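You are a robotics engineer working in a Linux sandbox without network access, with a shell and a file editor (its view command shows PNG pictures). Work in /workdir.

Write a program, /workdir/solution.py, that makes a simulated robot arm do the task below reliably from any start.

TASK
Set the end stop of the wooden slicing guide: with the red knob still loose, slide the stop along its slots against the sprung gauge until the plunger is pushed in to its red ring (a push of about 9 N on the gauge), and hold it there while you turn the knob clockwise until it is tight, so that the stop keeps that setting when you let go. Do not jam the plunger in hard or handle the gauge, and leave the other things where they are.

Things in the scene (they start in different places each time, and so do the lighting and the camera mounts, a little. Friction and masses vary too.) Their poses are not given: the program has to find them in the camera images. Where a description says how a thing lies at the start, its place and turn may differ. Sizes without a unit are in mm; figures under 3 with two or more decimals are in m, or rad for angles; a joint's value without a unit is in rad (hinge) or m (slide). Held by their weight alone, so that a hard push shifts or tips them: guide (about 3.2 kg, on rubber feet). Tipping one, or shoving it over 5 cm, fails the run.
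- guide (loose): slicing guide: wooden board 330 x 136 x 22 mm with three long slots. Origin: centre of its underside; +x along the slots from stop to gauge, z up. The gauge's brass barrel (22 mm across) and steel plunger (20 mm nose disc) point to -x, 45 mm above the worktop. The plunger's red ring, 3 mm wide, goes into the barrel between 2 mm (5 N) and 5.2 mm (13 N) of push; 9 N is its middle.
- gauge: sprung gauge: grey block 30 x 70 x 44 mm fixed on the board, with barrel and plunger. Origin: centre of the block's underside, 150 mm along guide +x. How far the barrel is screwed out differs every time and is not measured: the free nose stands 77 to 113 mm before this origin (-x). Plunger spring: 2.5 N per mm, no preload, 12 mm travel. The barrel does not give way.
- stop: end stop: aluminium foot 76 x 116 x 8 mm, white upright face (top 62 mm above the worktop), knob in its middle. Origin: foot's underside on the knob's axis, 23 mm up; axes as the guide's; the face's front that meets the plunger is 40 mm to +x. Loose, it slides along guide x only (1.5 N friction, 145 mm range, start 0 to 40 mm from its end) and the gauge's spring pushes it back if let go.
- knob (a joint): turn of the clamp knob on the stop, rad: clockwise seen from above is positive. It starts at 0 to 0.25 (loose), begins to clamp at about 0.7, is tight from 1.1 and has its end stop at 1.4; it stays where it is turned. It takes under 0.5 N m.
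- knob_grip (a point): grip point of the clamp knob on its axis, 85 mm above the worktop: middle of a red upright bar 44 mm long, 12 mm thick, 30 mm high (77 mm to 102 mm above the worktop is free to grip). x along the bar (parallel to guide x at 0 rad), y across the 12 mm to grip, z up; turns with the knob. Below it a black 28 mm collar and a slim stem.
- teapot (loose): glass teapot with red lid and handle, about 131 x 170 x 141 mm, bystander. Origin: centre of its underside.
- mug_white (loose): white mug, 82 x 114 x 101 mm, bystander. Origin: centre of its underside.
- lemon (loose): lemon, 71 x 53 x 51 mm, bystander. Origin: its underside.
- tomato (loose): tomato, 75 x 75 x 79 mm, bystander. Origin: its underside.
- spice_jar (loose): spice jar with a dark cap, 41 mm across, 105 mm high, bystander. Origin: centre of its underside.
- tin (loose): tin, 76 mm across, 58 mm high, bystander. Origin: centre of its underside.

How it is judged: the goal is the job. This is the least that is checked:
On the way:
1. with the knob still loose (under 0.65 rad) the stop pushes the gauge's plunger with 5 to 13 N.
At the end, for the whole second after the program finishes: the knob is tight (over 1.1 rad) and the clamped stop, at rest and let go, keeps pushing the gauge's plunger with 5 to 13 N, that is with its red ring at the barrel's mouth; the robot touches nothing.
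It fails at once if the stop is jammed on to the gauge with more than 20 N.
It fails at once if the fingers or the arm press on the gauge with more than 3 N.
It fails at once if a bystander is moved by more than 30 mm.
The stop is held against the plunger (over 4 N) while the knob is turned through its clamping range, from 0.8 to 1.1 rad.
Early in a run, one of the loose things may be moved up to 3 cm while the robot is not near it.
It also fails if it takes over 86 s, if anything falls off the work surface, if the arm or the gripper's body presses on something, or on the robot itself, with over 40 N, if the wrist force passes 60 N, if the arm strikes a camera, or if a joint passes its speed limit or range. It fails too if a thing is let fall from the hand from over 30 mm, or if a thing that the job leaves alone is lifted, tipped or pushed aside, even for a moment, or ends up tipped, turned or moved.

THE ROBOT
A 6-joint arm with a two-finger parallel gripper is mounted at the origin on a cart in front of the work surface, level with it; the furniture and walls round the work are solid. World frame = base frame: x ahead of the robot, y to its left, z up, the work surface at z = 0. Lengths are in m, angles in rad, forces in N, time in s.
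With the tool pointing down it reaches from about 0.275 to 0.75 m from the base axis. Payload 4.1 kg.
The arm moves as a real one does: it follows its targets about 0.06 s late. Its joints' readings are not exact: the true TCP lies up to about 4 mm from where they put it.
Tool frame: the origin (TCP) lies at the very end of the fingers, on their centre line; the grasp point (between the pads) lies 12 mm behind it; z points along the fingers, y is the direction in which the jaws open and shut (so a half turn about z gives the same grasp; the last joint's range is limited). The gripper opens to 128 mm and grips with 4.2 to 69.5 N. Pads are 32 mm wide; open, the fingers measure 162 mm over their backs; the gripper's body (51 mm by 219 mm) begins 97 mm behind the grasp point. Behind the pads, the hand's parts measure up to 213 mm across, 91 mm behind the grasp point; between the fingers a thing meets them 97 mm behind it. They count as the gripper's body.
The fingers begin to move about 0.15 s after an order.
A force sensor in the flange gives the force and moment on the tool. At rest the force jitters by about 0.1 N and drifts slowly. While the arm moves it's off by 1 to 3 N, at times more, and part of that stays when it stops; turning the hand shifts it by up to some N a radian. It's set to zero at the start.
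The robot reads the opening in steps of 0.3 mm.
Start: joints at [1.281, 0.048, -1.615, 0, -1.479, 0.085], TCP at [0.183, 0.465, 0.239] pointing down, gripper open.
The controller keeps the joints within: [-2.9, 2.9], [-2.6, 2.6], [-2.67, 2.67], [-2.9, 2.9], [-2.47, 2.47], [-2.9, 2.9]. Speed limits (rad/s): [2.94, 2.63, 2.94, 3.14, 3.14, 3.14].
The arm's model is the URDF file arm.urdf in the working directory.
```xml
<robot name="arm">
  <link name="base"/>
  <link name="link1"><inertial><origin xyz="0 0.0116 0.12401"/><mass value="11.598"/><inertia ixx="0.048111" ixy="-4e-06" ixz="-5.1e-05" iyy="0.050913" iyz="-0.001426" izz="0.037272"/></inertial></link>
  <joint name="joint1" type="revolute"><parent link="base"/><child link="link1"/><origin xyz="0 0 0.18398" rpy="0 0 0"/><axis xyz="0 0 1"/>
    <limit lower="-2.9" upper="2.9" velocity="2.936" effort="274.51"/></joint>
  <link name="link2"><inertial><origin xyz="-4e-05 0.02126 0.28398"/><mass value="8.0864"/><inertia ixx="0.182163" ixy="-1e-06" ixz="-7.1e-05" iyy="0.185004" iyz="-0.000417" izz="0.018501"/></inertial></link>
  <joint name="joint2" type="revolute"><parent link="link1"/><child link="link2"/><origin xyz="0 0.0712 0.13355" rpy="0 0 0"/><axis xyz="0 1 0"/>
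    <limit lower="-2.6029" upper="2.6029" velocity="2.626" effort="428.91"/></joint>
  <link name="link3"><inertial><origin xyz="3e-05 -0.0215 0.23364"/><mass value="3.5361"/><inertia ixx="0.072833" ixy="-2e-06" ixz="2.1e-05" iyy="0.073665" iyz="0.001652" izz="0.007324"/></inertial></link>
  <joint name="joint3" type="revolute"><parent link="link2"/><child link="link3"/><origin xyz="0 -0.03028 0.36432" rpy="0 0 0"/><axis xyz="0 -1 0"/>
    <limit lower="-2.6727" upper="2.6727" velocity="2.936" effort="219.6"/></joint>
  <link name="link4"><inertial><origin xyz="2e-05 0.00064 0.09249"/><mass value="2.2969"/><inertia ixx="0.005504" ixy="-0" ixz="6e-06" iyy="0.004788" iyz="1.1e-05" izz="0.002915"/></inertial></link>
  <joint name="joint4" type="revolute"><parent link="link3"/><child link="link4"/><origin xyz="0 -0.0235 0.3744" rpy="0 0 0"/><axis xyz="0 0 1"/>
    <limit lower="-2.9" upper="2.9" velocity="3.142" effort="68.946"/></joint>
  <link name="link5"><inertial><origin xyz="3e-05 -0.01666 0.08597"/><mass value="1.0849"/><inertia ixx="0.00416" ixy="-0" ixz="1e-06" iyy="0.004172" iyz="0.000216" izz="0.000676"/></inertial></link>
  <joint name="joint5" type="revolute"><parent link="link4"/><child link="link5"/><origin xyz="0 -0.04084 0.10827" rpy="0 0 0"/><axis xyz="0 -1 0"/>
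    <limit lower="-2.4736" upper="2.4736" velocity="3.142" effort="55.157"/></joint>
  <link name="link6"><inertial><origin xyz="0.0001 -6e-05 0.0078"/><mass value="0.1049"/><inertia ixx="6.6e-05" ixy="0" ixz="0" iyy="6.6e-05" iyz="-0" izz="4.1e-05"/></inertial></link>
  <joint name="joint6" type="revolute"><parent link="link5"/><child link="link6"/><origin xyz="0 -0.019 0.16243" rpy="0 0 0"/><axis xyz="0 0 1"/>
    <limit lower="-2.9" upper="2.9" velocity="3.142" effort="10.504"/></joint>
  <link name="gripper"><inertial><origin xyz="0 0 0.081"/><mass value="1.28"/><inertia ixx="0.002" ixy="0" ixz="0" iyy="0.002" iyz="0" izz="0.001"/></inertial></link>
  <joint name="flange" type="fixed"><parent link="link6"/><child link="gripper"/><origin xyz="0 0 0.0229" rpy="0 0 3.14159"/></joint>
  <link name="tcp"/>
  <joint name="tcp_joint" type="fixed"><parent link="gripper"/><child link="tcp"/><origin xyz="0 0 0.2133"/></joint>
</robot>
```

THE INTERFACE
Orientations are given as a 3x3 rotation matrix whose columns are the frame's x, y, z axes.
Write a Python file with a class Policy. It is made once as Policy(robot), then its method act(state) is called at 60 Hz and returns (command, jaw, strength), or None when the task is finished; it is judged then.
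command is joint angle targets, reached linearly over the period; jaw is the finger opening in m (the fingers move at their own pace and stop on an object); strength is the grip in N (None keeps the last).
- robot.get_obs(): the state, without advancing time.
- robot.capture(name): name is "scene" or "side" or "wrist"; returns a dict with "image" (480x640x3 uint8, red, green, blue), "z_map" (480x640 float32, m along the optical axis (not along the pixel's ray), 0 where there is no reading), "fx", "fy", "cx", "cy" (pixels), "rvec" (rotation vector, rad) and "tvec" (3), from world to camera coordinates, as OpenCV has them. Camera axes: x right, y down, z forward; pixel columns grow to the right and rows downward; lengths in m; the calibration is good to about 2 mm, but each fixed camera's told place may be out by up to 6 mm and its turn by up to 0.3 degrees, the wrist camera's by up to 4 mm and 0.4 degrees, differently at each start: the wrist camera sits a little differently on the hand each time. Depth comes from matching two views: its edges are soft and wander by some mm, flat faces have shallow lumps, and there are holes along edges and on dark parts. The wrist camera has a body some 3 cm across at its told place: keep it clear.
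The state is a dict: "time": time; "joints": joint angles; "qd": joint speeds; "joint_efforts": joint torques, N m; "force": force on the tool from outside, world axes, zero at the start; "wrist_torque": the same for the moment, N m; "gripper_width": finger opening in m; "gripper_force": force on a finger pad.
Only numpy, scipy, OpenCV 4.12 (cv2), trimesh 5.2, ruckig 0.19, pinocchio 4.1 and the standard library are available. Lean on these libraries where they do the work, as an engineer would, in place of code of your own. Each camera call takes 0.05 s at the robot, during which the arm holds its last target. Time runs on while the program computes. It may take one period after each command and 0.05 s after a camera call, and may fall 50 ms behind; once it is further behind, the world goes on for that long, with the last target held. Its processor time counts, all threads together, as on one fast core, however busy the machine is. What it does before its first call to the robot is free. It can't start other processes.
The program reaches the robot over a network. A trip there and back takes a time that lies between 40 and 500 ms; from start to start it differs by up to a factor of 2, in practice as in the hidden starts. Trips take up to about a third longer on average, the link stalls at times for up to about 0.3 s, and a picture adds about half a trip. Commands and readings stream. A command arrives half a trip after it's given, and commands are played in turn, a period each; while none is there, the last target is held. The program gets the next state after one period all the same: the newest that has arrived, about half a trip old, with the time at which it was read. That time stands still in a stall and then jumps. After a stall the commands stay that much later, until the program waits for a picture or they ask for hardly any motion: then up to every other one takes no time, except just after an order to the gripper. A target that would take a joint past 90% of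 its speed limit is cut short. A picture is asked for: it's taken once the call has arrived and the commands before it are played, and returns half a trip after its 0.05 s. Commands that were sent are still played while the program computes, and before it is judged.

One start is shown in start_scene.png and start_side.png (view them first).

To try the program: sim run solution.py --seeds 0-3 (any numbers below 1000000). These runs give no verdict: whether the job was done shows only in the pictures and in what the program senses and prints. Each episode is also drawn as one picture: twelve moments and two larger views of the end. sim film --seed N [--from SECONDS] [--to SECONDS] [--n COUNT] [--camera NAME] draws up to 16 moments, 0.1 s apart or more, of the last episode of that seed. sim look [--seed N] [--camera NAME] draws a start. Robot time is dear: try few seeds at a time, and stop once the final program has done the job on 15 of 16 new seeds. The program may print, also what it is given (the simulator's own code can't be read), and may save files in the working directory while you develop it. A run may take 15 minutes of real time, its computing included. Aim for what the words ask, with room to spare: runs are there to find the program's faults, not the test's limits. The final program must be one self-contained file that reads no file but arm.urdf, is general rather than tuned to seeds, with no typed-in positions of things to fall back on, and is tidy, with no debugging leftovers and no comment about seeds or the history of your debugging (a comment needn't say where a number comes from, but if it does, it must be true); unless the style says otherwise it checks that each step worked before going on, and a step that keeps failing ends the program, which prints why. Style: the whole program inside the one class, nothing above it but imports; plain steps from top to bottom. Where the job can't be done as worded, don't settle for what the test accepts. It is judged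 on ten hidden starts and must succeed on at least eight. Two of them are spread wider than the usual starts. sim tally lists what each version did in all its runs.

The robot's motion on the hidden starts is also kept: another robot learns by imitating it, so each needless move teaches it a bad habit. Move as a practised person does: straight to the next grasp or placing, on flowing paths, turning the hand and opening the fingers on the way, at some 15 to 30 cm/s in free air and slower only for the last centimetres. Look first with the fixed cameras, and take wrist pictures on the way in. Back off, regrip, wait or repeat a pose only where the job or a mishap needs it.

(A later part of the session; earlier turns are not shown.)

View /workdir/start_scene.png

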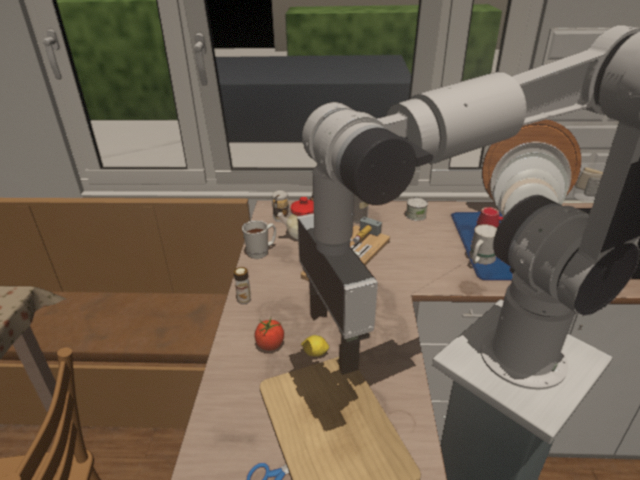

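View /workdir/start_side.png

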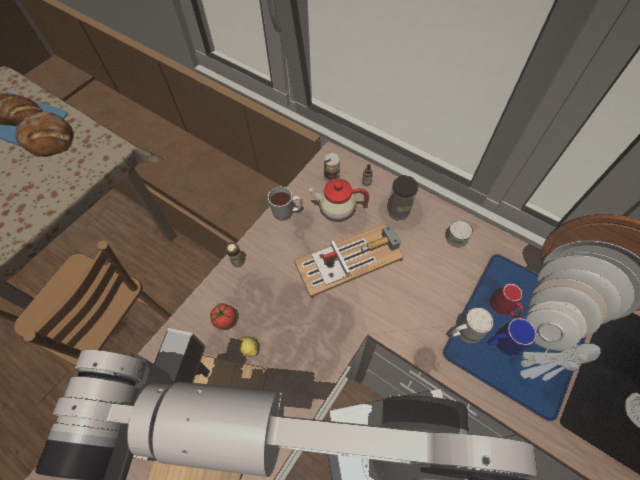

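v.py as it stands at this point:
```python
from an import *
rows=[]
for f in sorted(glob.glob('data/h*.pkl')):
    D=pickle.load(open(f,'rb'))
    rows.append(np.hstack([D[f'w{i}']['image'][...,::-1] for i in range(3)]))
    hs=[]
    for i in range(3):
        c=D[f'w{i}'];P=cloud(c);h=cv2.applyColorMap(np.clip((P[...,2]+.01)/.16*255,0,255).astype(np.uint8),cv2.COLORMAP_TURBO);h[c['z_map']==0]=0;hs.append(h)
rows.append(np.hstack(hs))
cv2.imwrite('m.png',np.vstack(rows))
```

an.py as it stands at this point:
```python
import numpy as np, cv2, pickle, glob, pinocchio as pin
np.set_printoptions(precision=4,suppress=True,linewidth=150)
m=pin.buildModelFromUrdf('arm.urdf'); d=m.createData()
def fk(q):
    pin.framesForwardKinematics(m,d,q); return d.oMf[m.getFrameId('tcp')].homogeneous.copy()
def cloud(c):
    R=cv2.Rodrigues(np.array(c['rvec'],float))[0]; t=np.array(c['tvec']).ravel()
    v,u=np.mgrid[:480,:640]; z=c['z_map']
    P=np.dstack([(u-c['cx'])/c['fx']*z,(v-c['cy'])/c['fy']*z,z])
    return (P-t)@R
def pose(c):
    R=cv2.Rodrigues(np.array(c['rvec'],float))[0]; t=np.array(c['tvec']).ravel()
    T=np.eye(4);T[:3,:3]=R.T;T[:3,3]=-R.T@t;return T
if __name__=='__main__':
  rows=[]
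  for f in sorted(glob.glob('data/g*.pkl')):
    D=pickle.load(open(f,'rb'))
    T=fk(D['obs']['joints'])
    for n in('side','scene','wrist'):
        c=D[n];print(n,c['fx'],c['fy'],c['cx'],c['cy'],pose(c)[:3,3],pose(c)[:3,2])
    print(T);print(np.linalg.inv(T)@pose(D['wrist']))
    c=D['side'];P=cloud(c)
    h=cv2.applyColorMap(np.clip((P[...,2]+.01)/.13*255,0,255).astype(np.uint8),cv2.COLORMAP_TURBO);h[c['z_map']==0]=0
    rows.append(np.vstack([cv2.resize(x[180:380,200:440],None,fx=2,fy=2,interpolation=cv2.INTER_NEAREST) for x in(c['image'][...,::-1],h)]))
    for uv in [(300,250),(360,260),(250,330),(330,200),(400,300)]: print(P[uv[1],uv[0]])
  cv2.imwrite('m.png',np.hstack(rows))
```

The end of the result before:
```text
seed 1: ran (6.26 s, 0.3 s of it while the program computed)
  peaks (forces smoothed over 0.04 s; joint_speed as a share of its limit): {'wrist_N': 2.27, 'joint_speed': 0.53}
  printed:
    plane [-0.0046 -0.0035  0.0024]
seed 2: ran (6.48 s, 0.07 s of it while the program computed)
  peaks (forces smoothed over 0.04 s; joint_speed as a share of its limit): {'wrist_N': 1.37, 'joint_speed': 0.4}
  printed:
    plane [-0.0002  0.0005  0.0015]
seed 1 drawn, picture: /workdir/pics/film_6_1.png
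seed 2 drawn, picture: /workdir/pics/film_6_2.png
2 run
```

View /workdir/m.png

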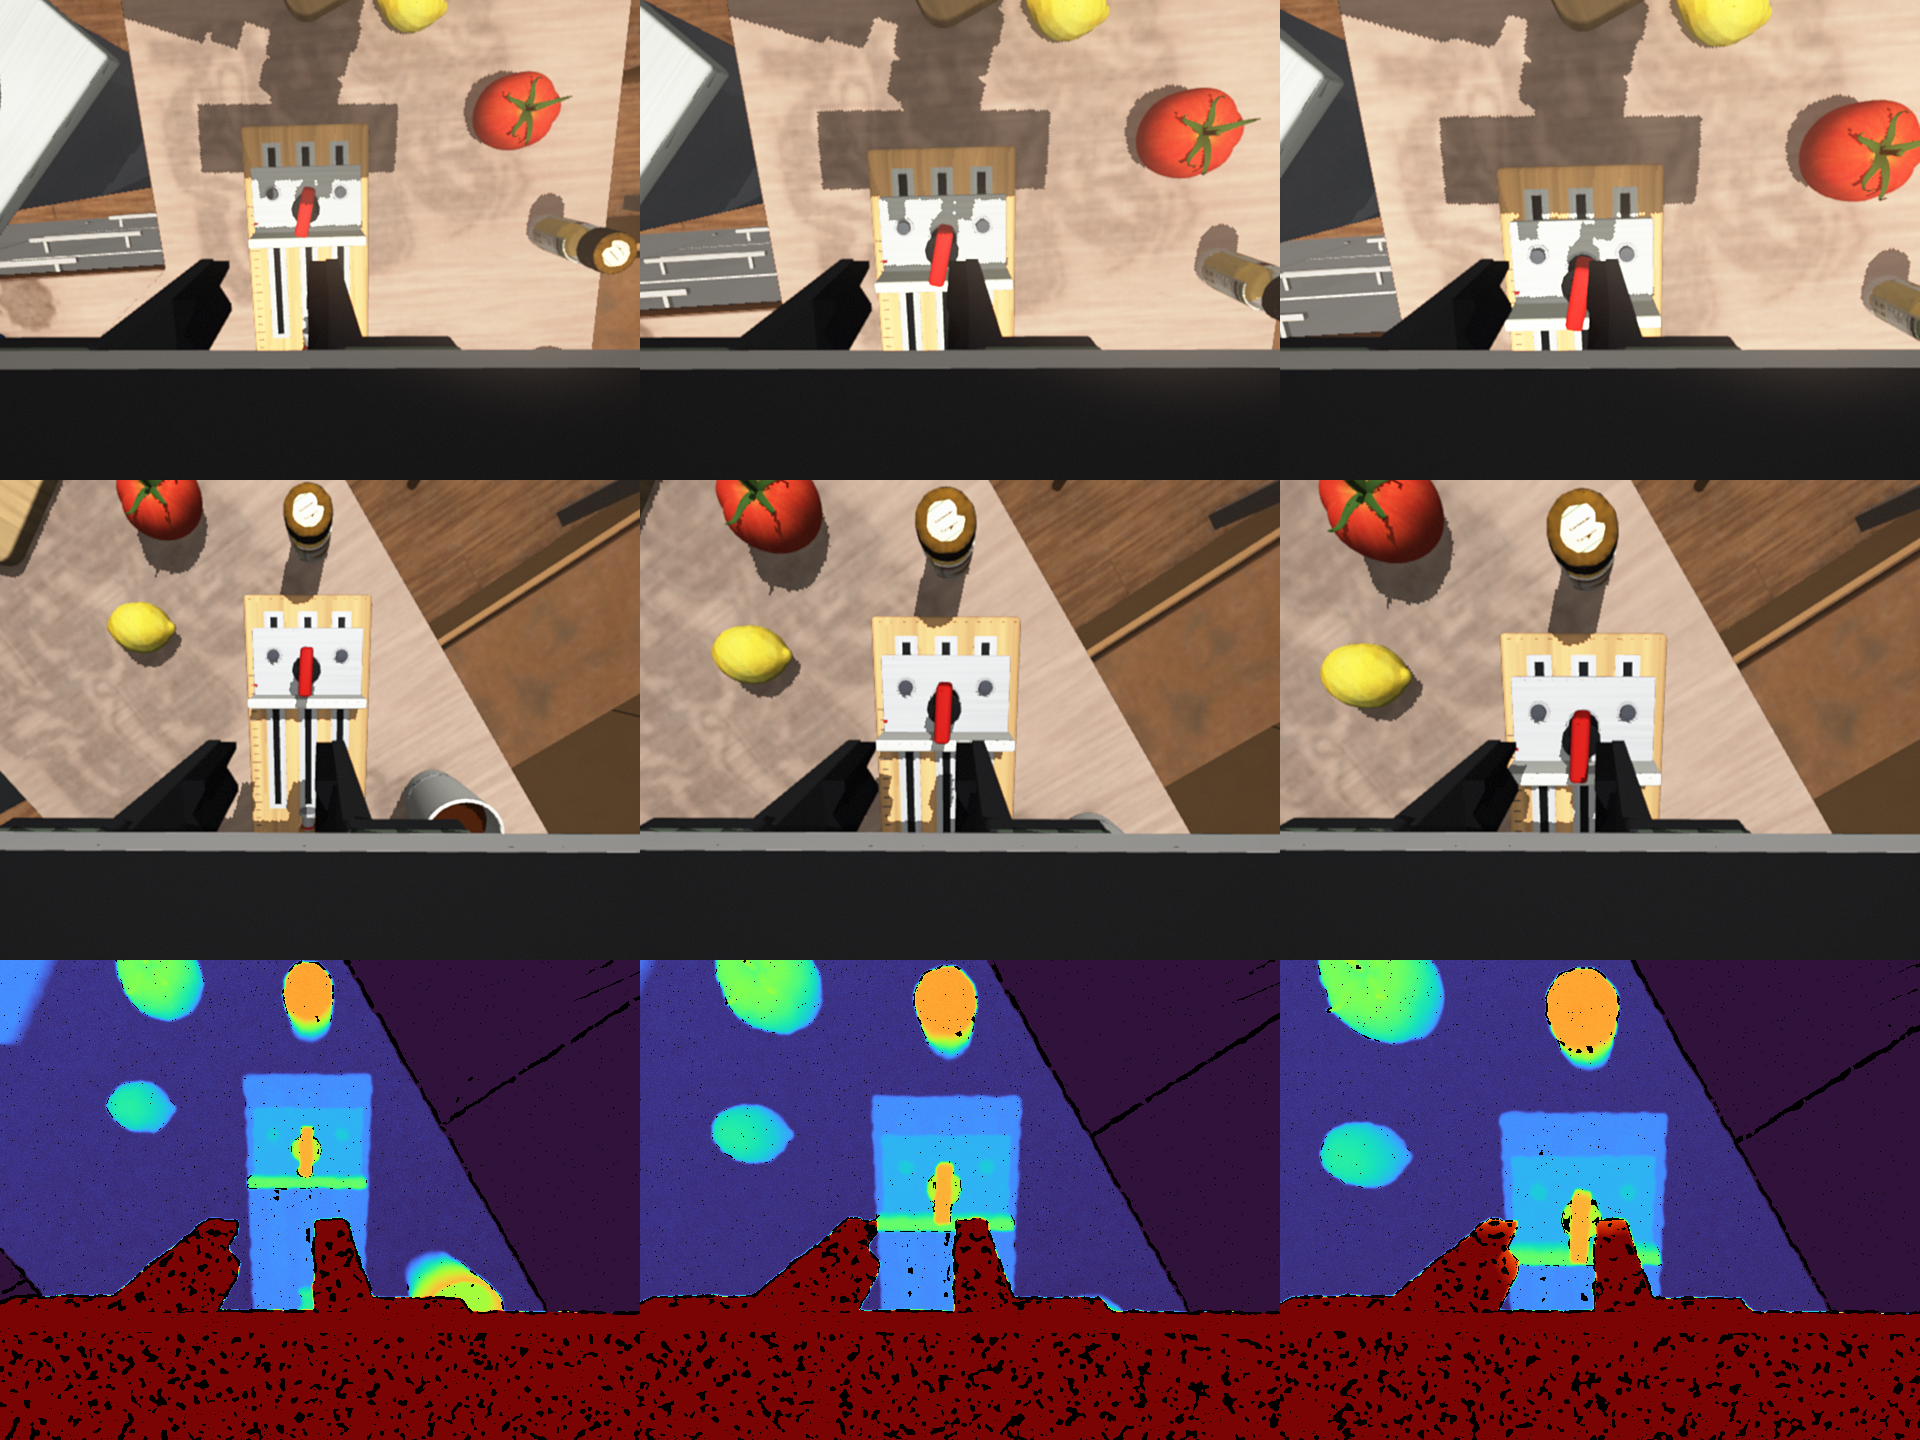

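```bash
cd /workdir; cat > v.py <<'E'
from an import *
rows=[]
for f in sorted(glob.glob('data/h*.pkl')):
    D=pickle.load(open(f,'rb'))
    c=D['w0'];T=fk(D['q0']);print(np.linalg.inv(T)@pose(c), D['log'][-1][0]['gripper_width'])
    P=(cloud(c)-T[:3,3])@T[:3,:3]
    m=(c['z_map']>0)&(P[...,2]<.02)
    ims=[cv2.resize((255*(D['w1']['image'][220:380,150:380,::-1]/255.)**.5).astype(np.uint8),(690,480),interpolation=cv2.INTER_CUBIC)]
    for a,b,sel in((1,0,P[...,2]>-.03),(1,2,P[...,2]>-1),(0,2,abs(P[...,1])<.04)):
        im=np.full((480,400,3),255,np.uint8)
        for g in range(-120,121,10):
            cv2.line(im,(200+4*g,0),(200+4*g,480),(200,200,200) if g else (0,0,255));cv2.line(im,(0,(240 if b==0 else 440)+4*g),(400,(240 if b==0 else 440)+4*g),(200,200,200) if g else (0,0,255))
        for p in P[m&sel]: cv2.circle(im,(int(200+4000*p[a]),int((240 if b==0 else 440)+4000*p[b])),0,(0,0,0),-1)
        ims.append(im)
    rows.append(np.hstack(ims))
cv2.imwrite('m.png',np.vstack(rows))
E
python v.py
```

View /workdir/m.png

View /workdir/pics/film_6_2.png

```text
[[-0.0005 -0.9761 -0.2172  0.0671]
 [ 1.     -0.0003 -0.0008  0.0233]
 [ 0.0007 -0.2172  0.9761 -0.1927]
 [ 0.      0.      0.      1.    ]] 0.045
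[[-0.0002 -0.9761 -0.2172  0.0671]
 [ 1.     -0.     -0.0006  0.0234]
 [ 0.0005 -0.2172  0.9761 -0.1928]
 [ 0.      0.      0.      1.    ]] 0.045
```

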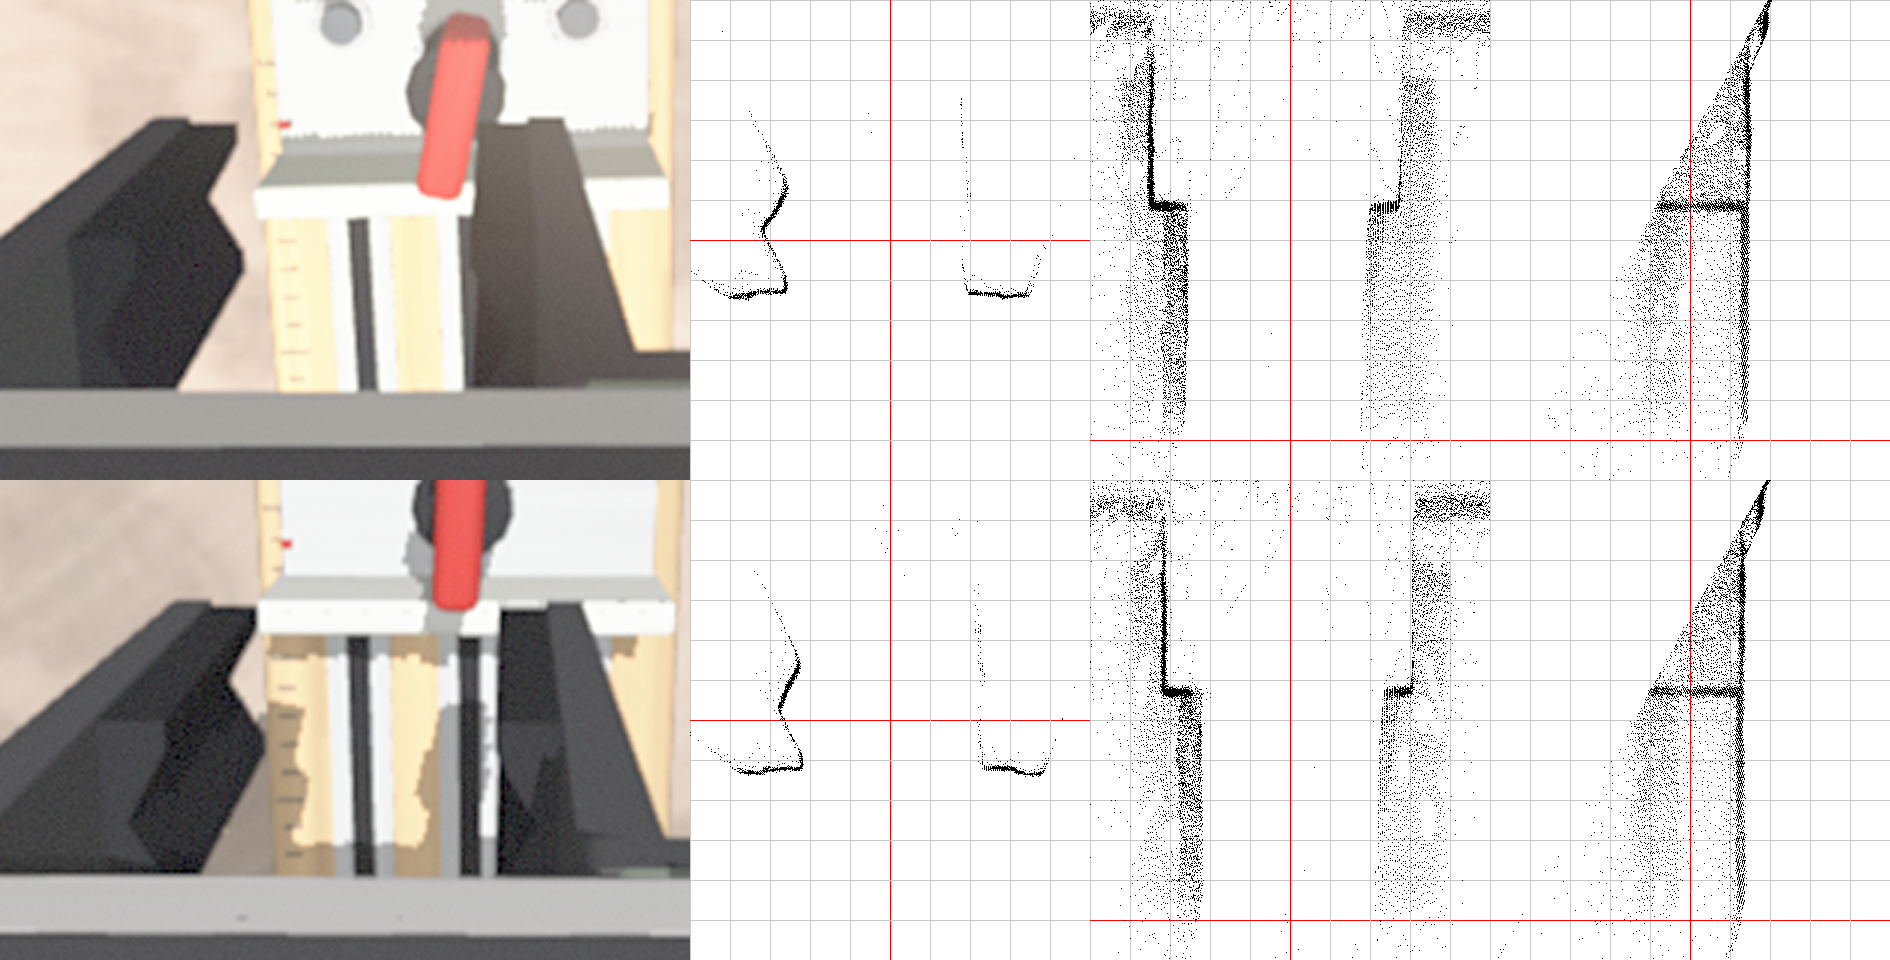

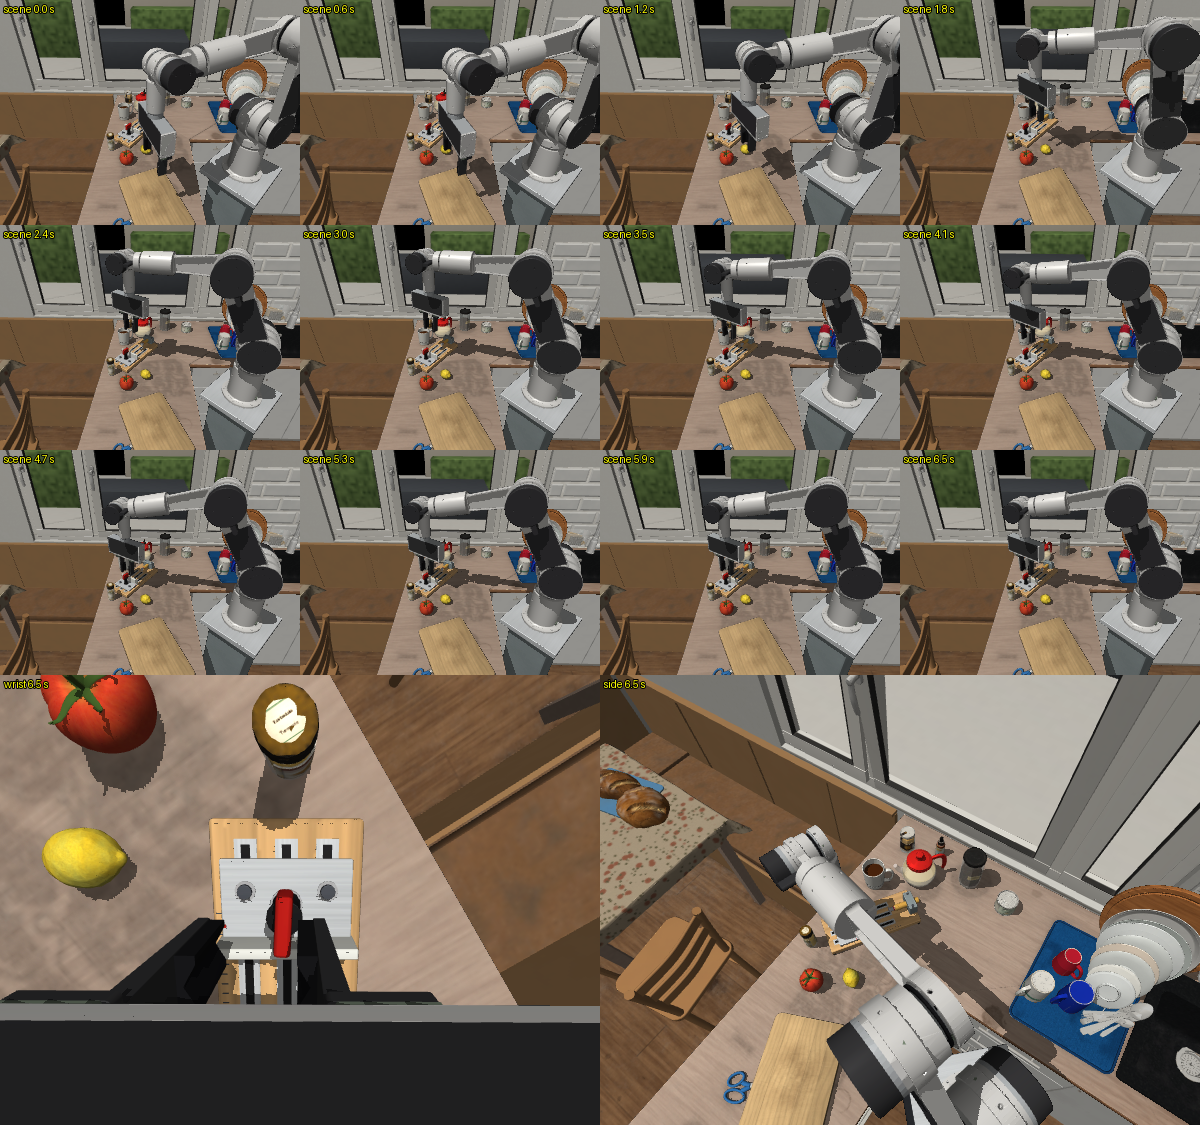

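```bash
cd /workdir; cat > v.py <<'E'
from an import *
def fing(c,q,w):
    T=fk(q);P=(cloud(c)-T[:3,3])@T[:3,:3];ok=c['z_map']>0
    dark=c['image'].max(2)<70
    m=ok&(P[...,2]>-.05)&(P[...,2]<-.012)&(P[...,0]>.008)&(P[...,0]<.025)
    out=[]
    for sg in(-1,1):
        y=sg*P[...,1]-w/2
        pad=m&(y>.0)&(y<.014)
        x=np.median(P[pad][:,0]); face=m&(abs(P[...,0]-x)<.002)&(abs(y-.008)<.02)
        e=[y[r][face[r]].min() for r in range(480) if face[r].sum()>8]
        out+= [x,sg*np.median(e),np.std(e)]
    top=ok&(abs(P[...,2]+.058)<.006)&(abs(P[...,0])<.008)&(abs(-P[...,1]-w/2-.005)<.002)
    out.append(np.median(P[top][:,2]))
    W=cloud(c);tb=W[ok&(abs(W[...,2])<.008)][::11]-T[:3,3]*[1,1,0]
    k=np.linalg.lstsq(np.c_[tb[:,:2],np.ones(len(tb))],tb[:,2],rcond=None)[0]
    print(np.array(out)*1000,'plane',k*1000)
for f in sorted(glob.glob('data/g*.pkl')):
    D=pickle.load(open(f,'rb'));fing(D['wrist'],D['obs']['joints'],.128)
    P=cloud(D['side']);m=(D['side']['z_map']>0)&(P[...,0]>.3)&(P[...,0]<.85)&(abs(P[...,1]+.1)<.15);print('tall',np.sort(P[m][:,2])[-30])
import matplotlib
for f in sorted(glob.glob('data/h*.pkl')):
    D=pickle.load(open(f,'rb'))
    for i in range(3): fing(D[f'w{i}'],D[f'q{i}'],.045)
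E
python v.py; sed -i '/matplotlib/d' v.py; python v.py | tail -6
```

```text
[ 13.0547   1.0562   1.1536  13.1109   0.3586   0.3016 -59.2804] plane [-12.156   -0.8231  -0.645 ]
tall 0.15034195345968127
[ 12.5309   0.2729   1.8267  12.3444  -0.309    1.3548 -56.7055] plane [-3.5097 -2.8781 -3.1025]
tall 0.15653031541960602
[ 15.2839  -0.0584   1.7386  15.8273  -0.7481   0.431  -58.4022] plane [-10.0666  -2.6647   0.7556]
tall 0.15420234574398048
[ 12.9577  -3.3922   1.8524  14.1184  -3.5167   0.2977 -57.0198] plane [-8.4846 -2.6142 -1.6456]
tall 0.15635866202395715
[ 13.1235  -3.4635   1.6571  13.8207  -3.1454   1.3993 -56.7431] plane [-4.2353 -0.1127 -1.8055]
[ 13.5723  -3.703    0.5899  14.3861  -3.2173   0.9014 -56.7699] plane [-4.0792 -0.3759 -1.7436]
[ 13.5715  -4.0401   0.5017  14.4352  -3.7732   0.7905 -56.5037] plane [-3.8273 -0.749  -1.651 ]
[ 12.4429   0.4234   1.6545  12.3262   0.1927   1.8095 -56.6723] plane [-2.0954  3.4776 -3.26  ]
[ 12.5689  -0.5709   1.235   12.6742  -0.029    1.7291 -55.2605] plane [-2.3077  3.0625 -3.2438]
[ 12.8217   0.218    1.0805  12.7068   0.524    1.6382 -56.6677] plane [-2.3863  2.8587 -3.2019]
Traceback (most recent call last):
  File "/workdir/v.py", line 21, in <module>
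    import matplotlib
ModuleNotFoundError: No module named 'matplotlib'
```

```bash
cd /workdir; cat > solution.py <<'E'
import cv2
import numpy as np
import pinocchio as pin
import ruckig
from scipy.optimize import least_squares


class Policy:
    """Grips the knob, slides the stop on to the gauge by feel, and turns the knob tight.

    The hand always points down, so its pose is (x, y, z, yaw). Its x axis lies along the knob's
    bar and points away from the gauge, which leaves the last joint room for the clockwise turn.
    """

    PERIOD = 1 / 60

    # The guide: heights above the worktop and sizes, in m.
    BOARD_TOP, FOOT_TOP, FACE_TOP, GAUGE_TOP = 0.022, 0.031, 0.062, 0.066
    PLUNGER_HEIGHT, BAR_TOP = 0.045, 0.100
    BAR_SIZE = np.array([0.044, 0.012, 0.030])
    FACE_AHEAD = 0.040
    SLOT_PITCH = 0.035
    NOSE_RANGE = (0.037, 0.073)
    SPRING = 2500.0

    # The hand.
    LOOK_HEIGHT, GRIP_HEIGHT = 0.150, 0.080
    OPEN = 0.046
    GRIP_FORCE = 35.0
    PAD_SIDE, PAD_LENGTH = 0.015, 0.058

    # The job.
    PUSH = 9.0
    TIGHT = 1.27

    class Failure(Exception):
        """A step did not work."""

    def __init__(self, robot):
        self.model = pin.buildModelFromUrdf("arm.urdf")
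        self.data = self.model.createData()
        self.tcp = self.model.getFrameId("tcp")
        self.robot = robot
        self.state = robot.get_obs()
        self.joints = np.array(self.state["joints"])
        self.pose = self.measured_pose()
        self.velocity = np.zeros(4)
        self.jaw = self.OPEN
        self.steps = self.job()

    def act(self, state):
        self.state = state
        try:
            next(self.steps)
        except StopIteration:
            return None
        except self.Failure as why:
            print("Gave up:", why)
            return None
        self.joints = self.inverse_kinematics(self.pose)
        return self.joints, self.jaw, self.GRIP_FORCE

    # ---------------------------------------------------------------- seeing

    def find_guide(self):
        """Side camera: the knob's place, the guide's yaw and the stop's gap to the plunger."""
        picture = self.robot.capture("side")
        origin, rays = self.camera_rays(picture)
        points = origin + rays * picture["z_map"][..., None]
        usable = (picture["z_map"] > 0) & (points[..., 0] > 0.1)
        usable &= np.hypot(points[..., 0], points[..., 1]) < 0.95
        slope, level = self.worktop_plane(points[usable], np.zeros(2))
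        points[..., 2] -= points[..., :2] @ slope + level
        knob, yaw, along, _ = self.match_guide(picture, points, usable, np.radians(np.arange(0, 360, 3)))

        local = self.to_guide(points[usable], knob, yaw)
        x, y, z = local.T
        face = x[(abs(x - 0.036) < 0.015) & (abs(abs(y) - 0.038) < 0.016) & (abs(z - 0.056) < 0.014)]
        nose = x[(x + along > 0.02) & (x + along < 0.12) & (abs(y) < 0.015) & (abs(z - 0.05) < 0.012) & (x > 0.06)]
        if len(face) < 5 or len(nose) < 10:
            raise self.Failure("the stop's face or the plunger is not in view")
        return knob, yaw, np.sort(nose)[2] - np.median(face) - 0.004

    def match_guide(self, picture, points, usable, yaws):
        """Try the guide's height profile round every red patch at knob height; keep the best."""
        red = self.redness(picture["image"]) > 0.3
        raised = red & usable & (abs(points[..., 2] - 0.095) < 0.018)
        count, labels, stats, _ = cv2.connectedComponentsWithStats(raised.astype(np.uint8))
        low = points[usable & (abs(points[..., 2] - 0.03) < 0.05)]
        best = (0.0,)
        for label in range(1, count):
            if stats[label, cv2.CC_STAT_AREA] < 8:
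                continue
            patch = points[labels == label]
            if np.ptp(patch[:, :2], axis=0).max() > 0.065:
                continue
            knob = np.median(patch[:, :2], axis=0)
            near = low[np.linalg.norm(low[:, :2] - knob, axis=1) < 0.30]
            near = near[:: max(1, len(near) // 3000)]
            offset = (near[:, :2] - knob).astype(np.float32)
            cos, sin = np.float32([np.cos(yaws), np.sin(yaws)])[..., None]
            x = cos * offset[:, 0] + sin * offset[:, 1]
            y = abs(cos * offset[:, 1] - sin * offset[:, 0])
            index, point = np.nonzero(y < 0.088)
            x, y, z = x[index, point], y[index, point], near[point, 2]
            for along in np.arange(-0.115, -0.05, 0.007):
                height = self.BOARD_TOP * ((abs(x + along) < 0.165) & (y < 0.068))
                height[(abs(x) < 0.038) & (y < 0.058)] = self.FOOT_TOP
                height[(abs(x + along - 0.150) < 0.015) & (y < 0.035)] = self.GAUGE_TOP
                inside = abs(x + along) < 0.185
                fits = inside & (abs(z - height) < 0.008)
                seen = np.bincount(index, inside, len(yaws))
                score = np.bincount(index, fits, len(yaws)) / np.maximum(seen, 100)
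                if score.max() > best[0]:
                    best = (score.max(), knob, yaws[score.argmax()], along, labels == label)
        if best[0] < 0.6:
            raise self.Failure("the guide is not in view")
        self.score = best[0]
        return best[1:]

    def wrist_view(self):
        """Take a wrist picture, with the camera's mount corrected by the fingers and worktop."""
        picture = self.robot.capture("wrist")
        self.state = self.robot.get_obs()
        hand = self.forward_kinematics(self.state["joints"])
        tip, turn = hand.translation, hand.rotation
        origin, rays = self.camera_rays(picture)
        depth = picture["z_map"][..., None]
        usable = picture["z_map"] > 0
        points = origin + rays * depth
        origin = origin - turn @ self.finger_offset((points - tip) @ turn, usable)

        slope, _ = self.worktop_plane((origin + rays * depth)[usable], tip[:2])
        upright = pin.exp3(np.array([-slope[1], slope[0], 0.0]))
        origin, rays = tip + upright @ (origin - tip), rays @ upright.T
        _, level = self.worktop_plane((origin + rays * depth)[usable], tip[:2])
        origin[2] -= level
        return dict(picture, origin=origin, rays=rays, points=origin + rays * depth,
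                    usable=usable, level=level)

    def finger_offset(self, points, usable):
        """How far the pads appear from where they are; `points` are in the tool frame."""
        x, y, z = np.moveaxis(points, -1, 0)
        behind = abs(y) - self.state["gripper_width"] / 2
        pads = usable & (abs(z + 0.031) < 0.019) & (abs(x - self.PAD_SIDE) < 0.008)
        pads &= abs(behind - 0.008) < 0.018
        if pads.sum() < 200:
            raise self.Failure("the fingers are not in the wrist picture")
        side = np.median(x[pads])
        pads &= abs(x - side) < 0.002
        edges = []
        for sign in (-1, 1):
            finger = pads & (sign * y > 0)
            rows = finger.sum(axis=1) > 8
            edges.append(sign * np.median(np.where(finger, abs(y), 1.0)[rows].min(axis=1)))
        middle = np.mean(edges)
        step = usable & (abs(z + self.PAD_LENGTH) < 0.007) & (abs(x - side + 0.010) < 0.008)
        step &= abs(abs(y - middle) - self.state["gripper_width"] / 2 - 0.0055) < 0.002
        return np.array([side - self.PAD_SIDE, middle, np.median(z[step]) + self.PAD_LENGTH])

    def fit_bar(self, view, patch, yaw):
        """Fit the bar's outline to the red pixels round `patch`: its centre and its yaw."""
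        around = cv2.dilate(patch.astype(np.uint8), np.ones((19, 19), np.uint8)) > 0
        red = around & (self.redness(view["image"]) > 0.3)
        seen = self.on_plane(view, red, self.BAR_TOP)
        weights = np.linalg.norm(np.cross(view["rays"][red], [0, 0, 1]), axis=1) * 0 + abs(view["rays"][red][:, 2]) ** -3
        centre = np.average(seen, axis=0, weights=weights)
        spread = np.cov(seen.T, aweights=weights)
        box = np.array([[a, b, c] for a in (-0.5, 0.5) for b in (-0.5, 0.5) for c in (-1, 0)]) * self.BAR_SIZE
        eye = view["origin"]

        def misfit(guess):
            corners = box @ pin.exp3(np.array([0, 0, guess[2]])).T + [*guess[:2], self.BAR_TOP]
            scale = (eye[2] - self.BAR_TOP) / (eye[2] - corners[:, 2:])
            outline = eye[:2] + (corners[:, :2] - eye[:2]) * scale - centre
            m = cv2.moments(cv2.convexHull(np.float32(1000 * outline)))
            heading = np.arctan2(2 * m["mu11"], m["mu20"] - m["mu02"])
            wanted = np.arctan2(2 * spread[0, 1], spread[0, 0] - spread[1, 1])
            return [m["m10"] / m["m00"], m["m01"] / m["m00"], 10 * self.wrap(heading - wanted)]

        heading = 0.5 * np.arctan2(2 * spread[0, 1], spread[0, 0] - spread[1, 1])
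        start = np.array([*centre, yaw + self.wrap(2 * (heading - yaw)) / 2])
        fit = start + least_squares(lambda d: misfit(start + d - 1), np.ones(3), diff_step=1e-4).x - 1
        self.dbg = np.sqrt(12 * np.linalg.eigvalsh(spread))
        return fit[:2], fit[2]

    def fit_slots(self, view, knob, yaw):
        """Refine the guide's yaw from the dark slots in the board."""
        dark = view["image"].max(axis=2) < 80
        clear = cv2.erode(np.uint8(~view["usable"] | (view["points"][..., 2] < 0.028)), np.ones((7, 7), np.uint8)) > 0
        seen = self.on_plane(view, dark & clear, self.BOARD_TOP)
        shift = 0.0
        for tolerance in (0.012, 0.008, 0.006):
            x, y = self.to_guide(seen, knob, yaw).T
            off = y - np.clip(np.round((y - shift) / self.SLOT_PITCH), -1, 1) * self.SLOT_PITCH
            slots = (abs(off - shift) < tolerance) & (x > -0.085) & (x < 0.13)
            slope, shift = np.polyfit(x[slots], off[slots], 1)
            yaw += slope
        self.dbg2 = (shift, slots.sum(), np.std(off[slots]), np.std(x[slots]))
        return yaw

    def camera_rays(self, picture):
        """The camera's place and every pixel's ray per unit of depth, in the world."""
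        turn = cv2.Rodrigues(np.asarray(picture["rvec"], float))[0]
        rows, columns = np.indices(picture["z_map"].shape)
        rays = np.dstack([(columns - picture["cx"]) / picture["fx"],
                          (rows - picture["cy"]) / picture["fy"], np.ones(rows.shape)])
        return -turn.T @ np.ravel(picture["tvec"]), rays @ turn

    def worktop_plane(self, points, centre):
        """The worktop's apparent slope, and its apparent height at `centre`."""
        points = points[::11]
        terms = np.c_[points[:, :2] - centre, np.ones(len(points))]
        plane = np.zeros(3)
        for tolerance in (0.012, 0.006, 0.004):
            flat = abs(points[:, 2] - terms @ plane) < tolerance
            plane = np.linalg.lstsq(terms[flat], points[flat, 2], rcond=None)[0]
        return plane[:2], plane[2]

    @staticmethod
    def on_plane(view, mask, height):
        """Where the masked pixels' rays meet the level plane at `height`."""
        rays = view["rays"][mask]
        return view["origin"][:2] + rays[:, :2] * (height - view["origin"][2]) / rays[:, 2:]

    @staticmethod
    def to_guide(points, knob, yaw):
        """World points in the guide's axes, measured from the knob."""
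        local = np.array(points)
        local[:, :2] = (points[:, :2] - knob) @ [[np.cos(yaw), -np.sin(yaw)], [np.sin(yaw), np.cos(yaw)]]
        return local

    @staticmethod
    def redness(image):
        red, green = image[..., 0].astype(np.float32), image[..., 1].astype(np.float32)
        return (red - green) / (red + green + 20)

    @staticmethod
    def wrap(angle):
        return (angle + np.pi) % (2 * np.pi) - np.pi

    # ---------------------------------------------------------------- moving

    def move(self, target, speed, end_velocity=(0, 0, 0, 0), turn_speed=1.2):
        """Carry the hand's pose smoothly to `target`."""
        planner, request, result = ruckig.Ruckig(4, self.PERIOD), ruckig.InputParameter(4), ruckig.OutputParameter(4)
        line = abs(np.asarray(target) - self.pose)[:3] + 1e-3
        share = np.maximum(line / np.linalg.norm(line), 0.2)
        request.current_position, request.current_velocity = self.pose, self.velocity
        request.target_position, request.target_velocity = target, end_velocity
        request.max_velocity = [*(speed * share), turn_speed]
        request.max_acceleration = [*(0.7 * share), 3.0]
        request.max_jerk = [*(5.0 * share), 20.0]
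        request.synchronization = ruckig.Synchronization.Phase
        status = ruckig.Result.Working
        while status == ruckig.Result.Working:
            status = planner.update(request, result)
            result.pass_to_input(request)
            self.pose, self.velocity = np.array(result.new_position), np.array(result.new_velocity)
            yield

    def wait(self, seconds):
        for _ in range(round(seconds / self.PERIOD)):
            yield

    def forward_kinematics(self, joints):
        pin.framesForwardKinematics(self.model, self.data, np.asarray(joints))
        return self.data.oMf[self.tcp].copy()

    def measured_pose(self):
        hand = self.forward_kinematics(self.state["joints"])
        return np.array([*hand.translation, np.arctan2(hand.rotation[1, 0], hand.rotation[0, 0])])

    def inverse_kinematics(self, pose):
        cos, sin = np.cos(pose[3]), np.sin(pose[3])
        turn = np.array([[cos, sin, 0], [sin, -cos, 0], [0, 0, -1]])
        joints = self.joints.copy()
        for _ in range(3):
            hand = self.forward_kinematics(joints)
            error = np.r_[pose[:3] - hand.translation, pin.log3(turn @ hand.rotation.T)]
            jacobian = pin.computeFrameJacobian(self.model, self.data, joints, self.tcp, pin.LOCAL_WORLD_ALIGNED)
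            joints += np.linalg.solve(jacobian, error)
        return joints
E
cat > fake.py <<'E'
from an import *
import time, importlib, solution
class R:
    def __init__(s,c,q,w): s.c=c;s.q=q;s.w=w
    def get_obs(s): return dict(joints=s.q,gripper_width=s.w,time=0)
    def capture(s,n): return s.c
solution.Policy.job=lambda s:None
def pol(c,q=np.zeros(6),w=.045): return solution.Policy(R(c,q,w))
if __name__=='__main__':
  for f in sorted(glob.glob('data/g*.pkl')):
    D=pickle.load(open(f,'rb'));p=pol(D['side']);t=time.time();print(p.find_guide(),p.score,time.time()-t)
  for f in sorted(glob.glob('data/h*.pkl')):
    D=pickle.load(open(f,'rb'))
    for i in range(3):
        p=pol(D[f'w{i}'],D[f'q{i}']);t=time.time();v=p.wrist_view();t1=time.time()
        k,yaw,al,patch=p.match_guide(v,v['points'],v['usable'],D['g'][0]+np.radians(np.arange(-20,21,1)))
        k2,by=p.fit_bar(v,patch,yaw);y2=p.fit_slots(v,k2,yaw)
        print(k,k2,'yaw %.4f %.4f bar %.3f'%(yaw,y2,y2-by),al,p.score,p.dbg,np.array(p.dbg2),'lev %.4f top %.4f'%(v['level'],np.median(v['points'][patch][:,2])),round(t1-t,2),round(time.time()-t1,2))
E
OMP_NUM_THREADS=1 OPENBLAS_NUM_THREADS=1 python fake.py
```

```text
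(array([0.5953, 0.1102]), np.float64(4.50294947014537), np.float64(0.06532427475583345)) 0.7813712807244502 0.27387237548828125
(array([0.6005, 0.2752]), np.float64(4.974188368183839), np.float64(0.12791157208184972)) 0.7726269315673289 0.28893280029296875
(array([0.5197, 0.1701]), np.float64(4.293509959906051), np.float64(0.09467069115770038)) 0.7917222963951935 0.24795198440551758
(array([0.3861, 0.1861]), np.float64(5.497787143782138), np.float64(0.10502116261552355)) 0.8134328358208955 0.2772057056427002
[0.4077 0.1846] [0.4086 0.1832] yaw 5.4803 5.4651 bar 0.199 -0.07999999999999997 0.8970588235294118 [0.0113 0.0426] [ -0.0003 588.       0.0019   0.0738] lev -0.0020 top 0.1018 0.19 0.08
[0.4068 0.1864] [0.4087 0.1834] yaw 5.4803 5.4640 bar 0.197 -0.08699999999999998 0.9015025041736227 [0.0118 0.045 ] [ -0.0005 698.       0.002    0.0689] lev -0.0014 top 0.1020 0.2 0.08
[0.407  0.1851] [0.4094 0.1823] yaw 5.4629 5.4602 bar 0.153 -0.07999999999999997 0.8819561551433389 [0.0108 0.0479] [ -0.     595.       0.0021   0.04  ] lev -0.0009 top 0.1021 0.13 0.08
[0.612  0.2807] [0.6119 0.2796] yaw 4.9218 4.9141 bar 0.053 -0.08699999999999998 0.9005649717514125 [0.0121 0.0417] [  0.0001 852.       0.002    0.0467] lev -0.0023 top 0.1019 0.17 0.14
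[0.6124 0.2817] [0.6125 0.2794] yaw 4.9218 4.9141 bar 0.053 -0.09399999999999999 0.8994910941475827 [0.012  0.0436] [  -0.0004 1048.        0.002     0.0565] lev -0.0007 top 0.1019 0.11 0.08
[0.6115 0.2827] [0.6118 0.2792] yaw 4.9044 4.9142 bar 0.049 -0.09399999999999999 0.9080157687253614 [0.012  0.0457] [ -0.0001 812.       0.0022   0.0572] lev -0.0020 top 0.1020 0.11 0.08
```

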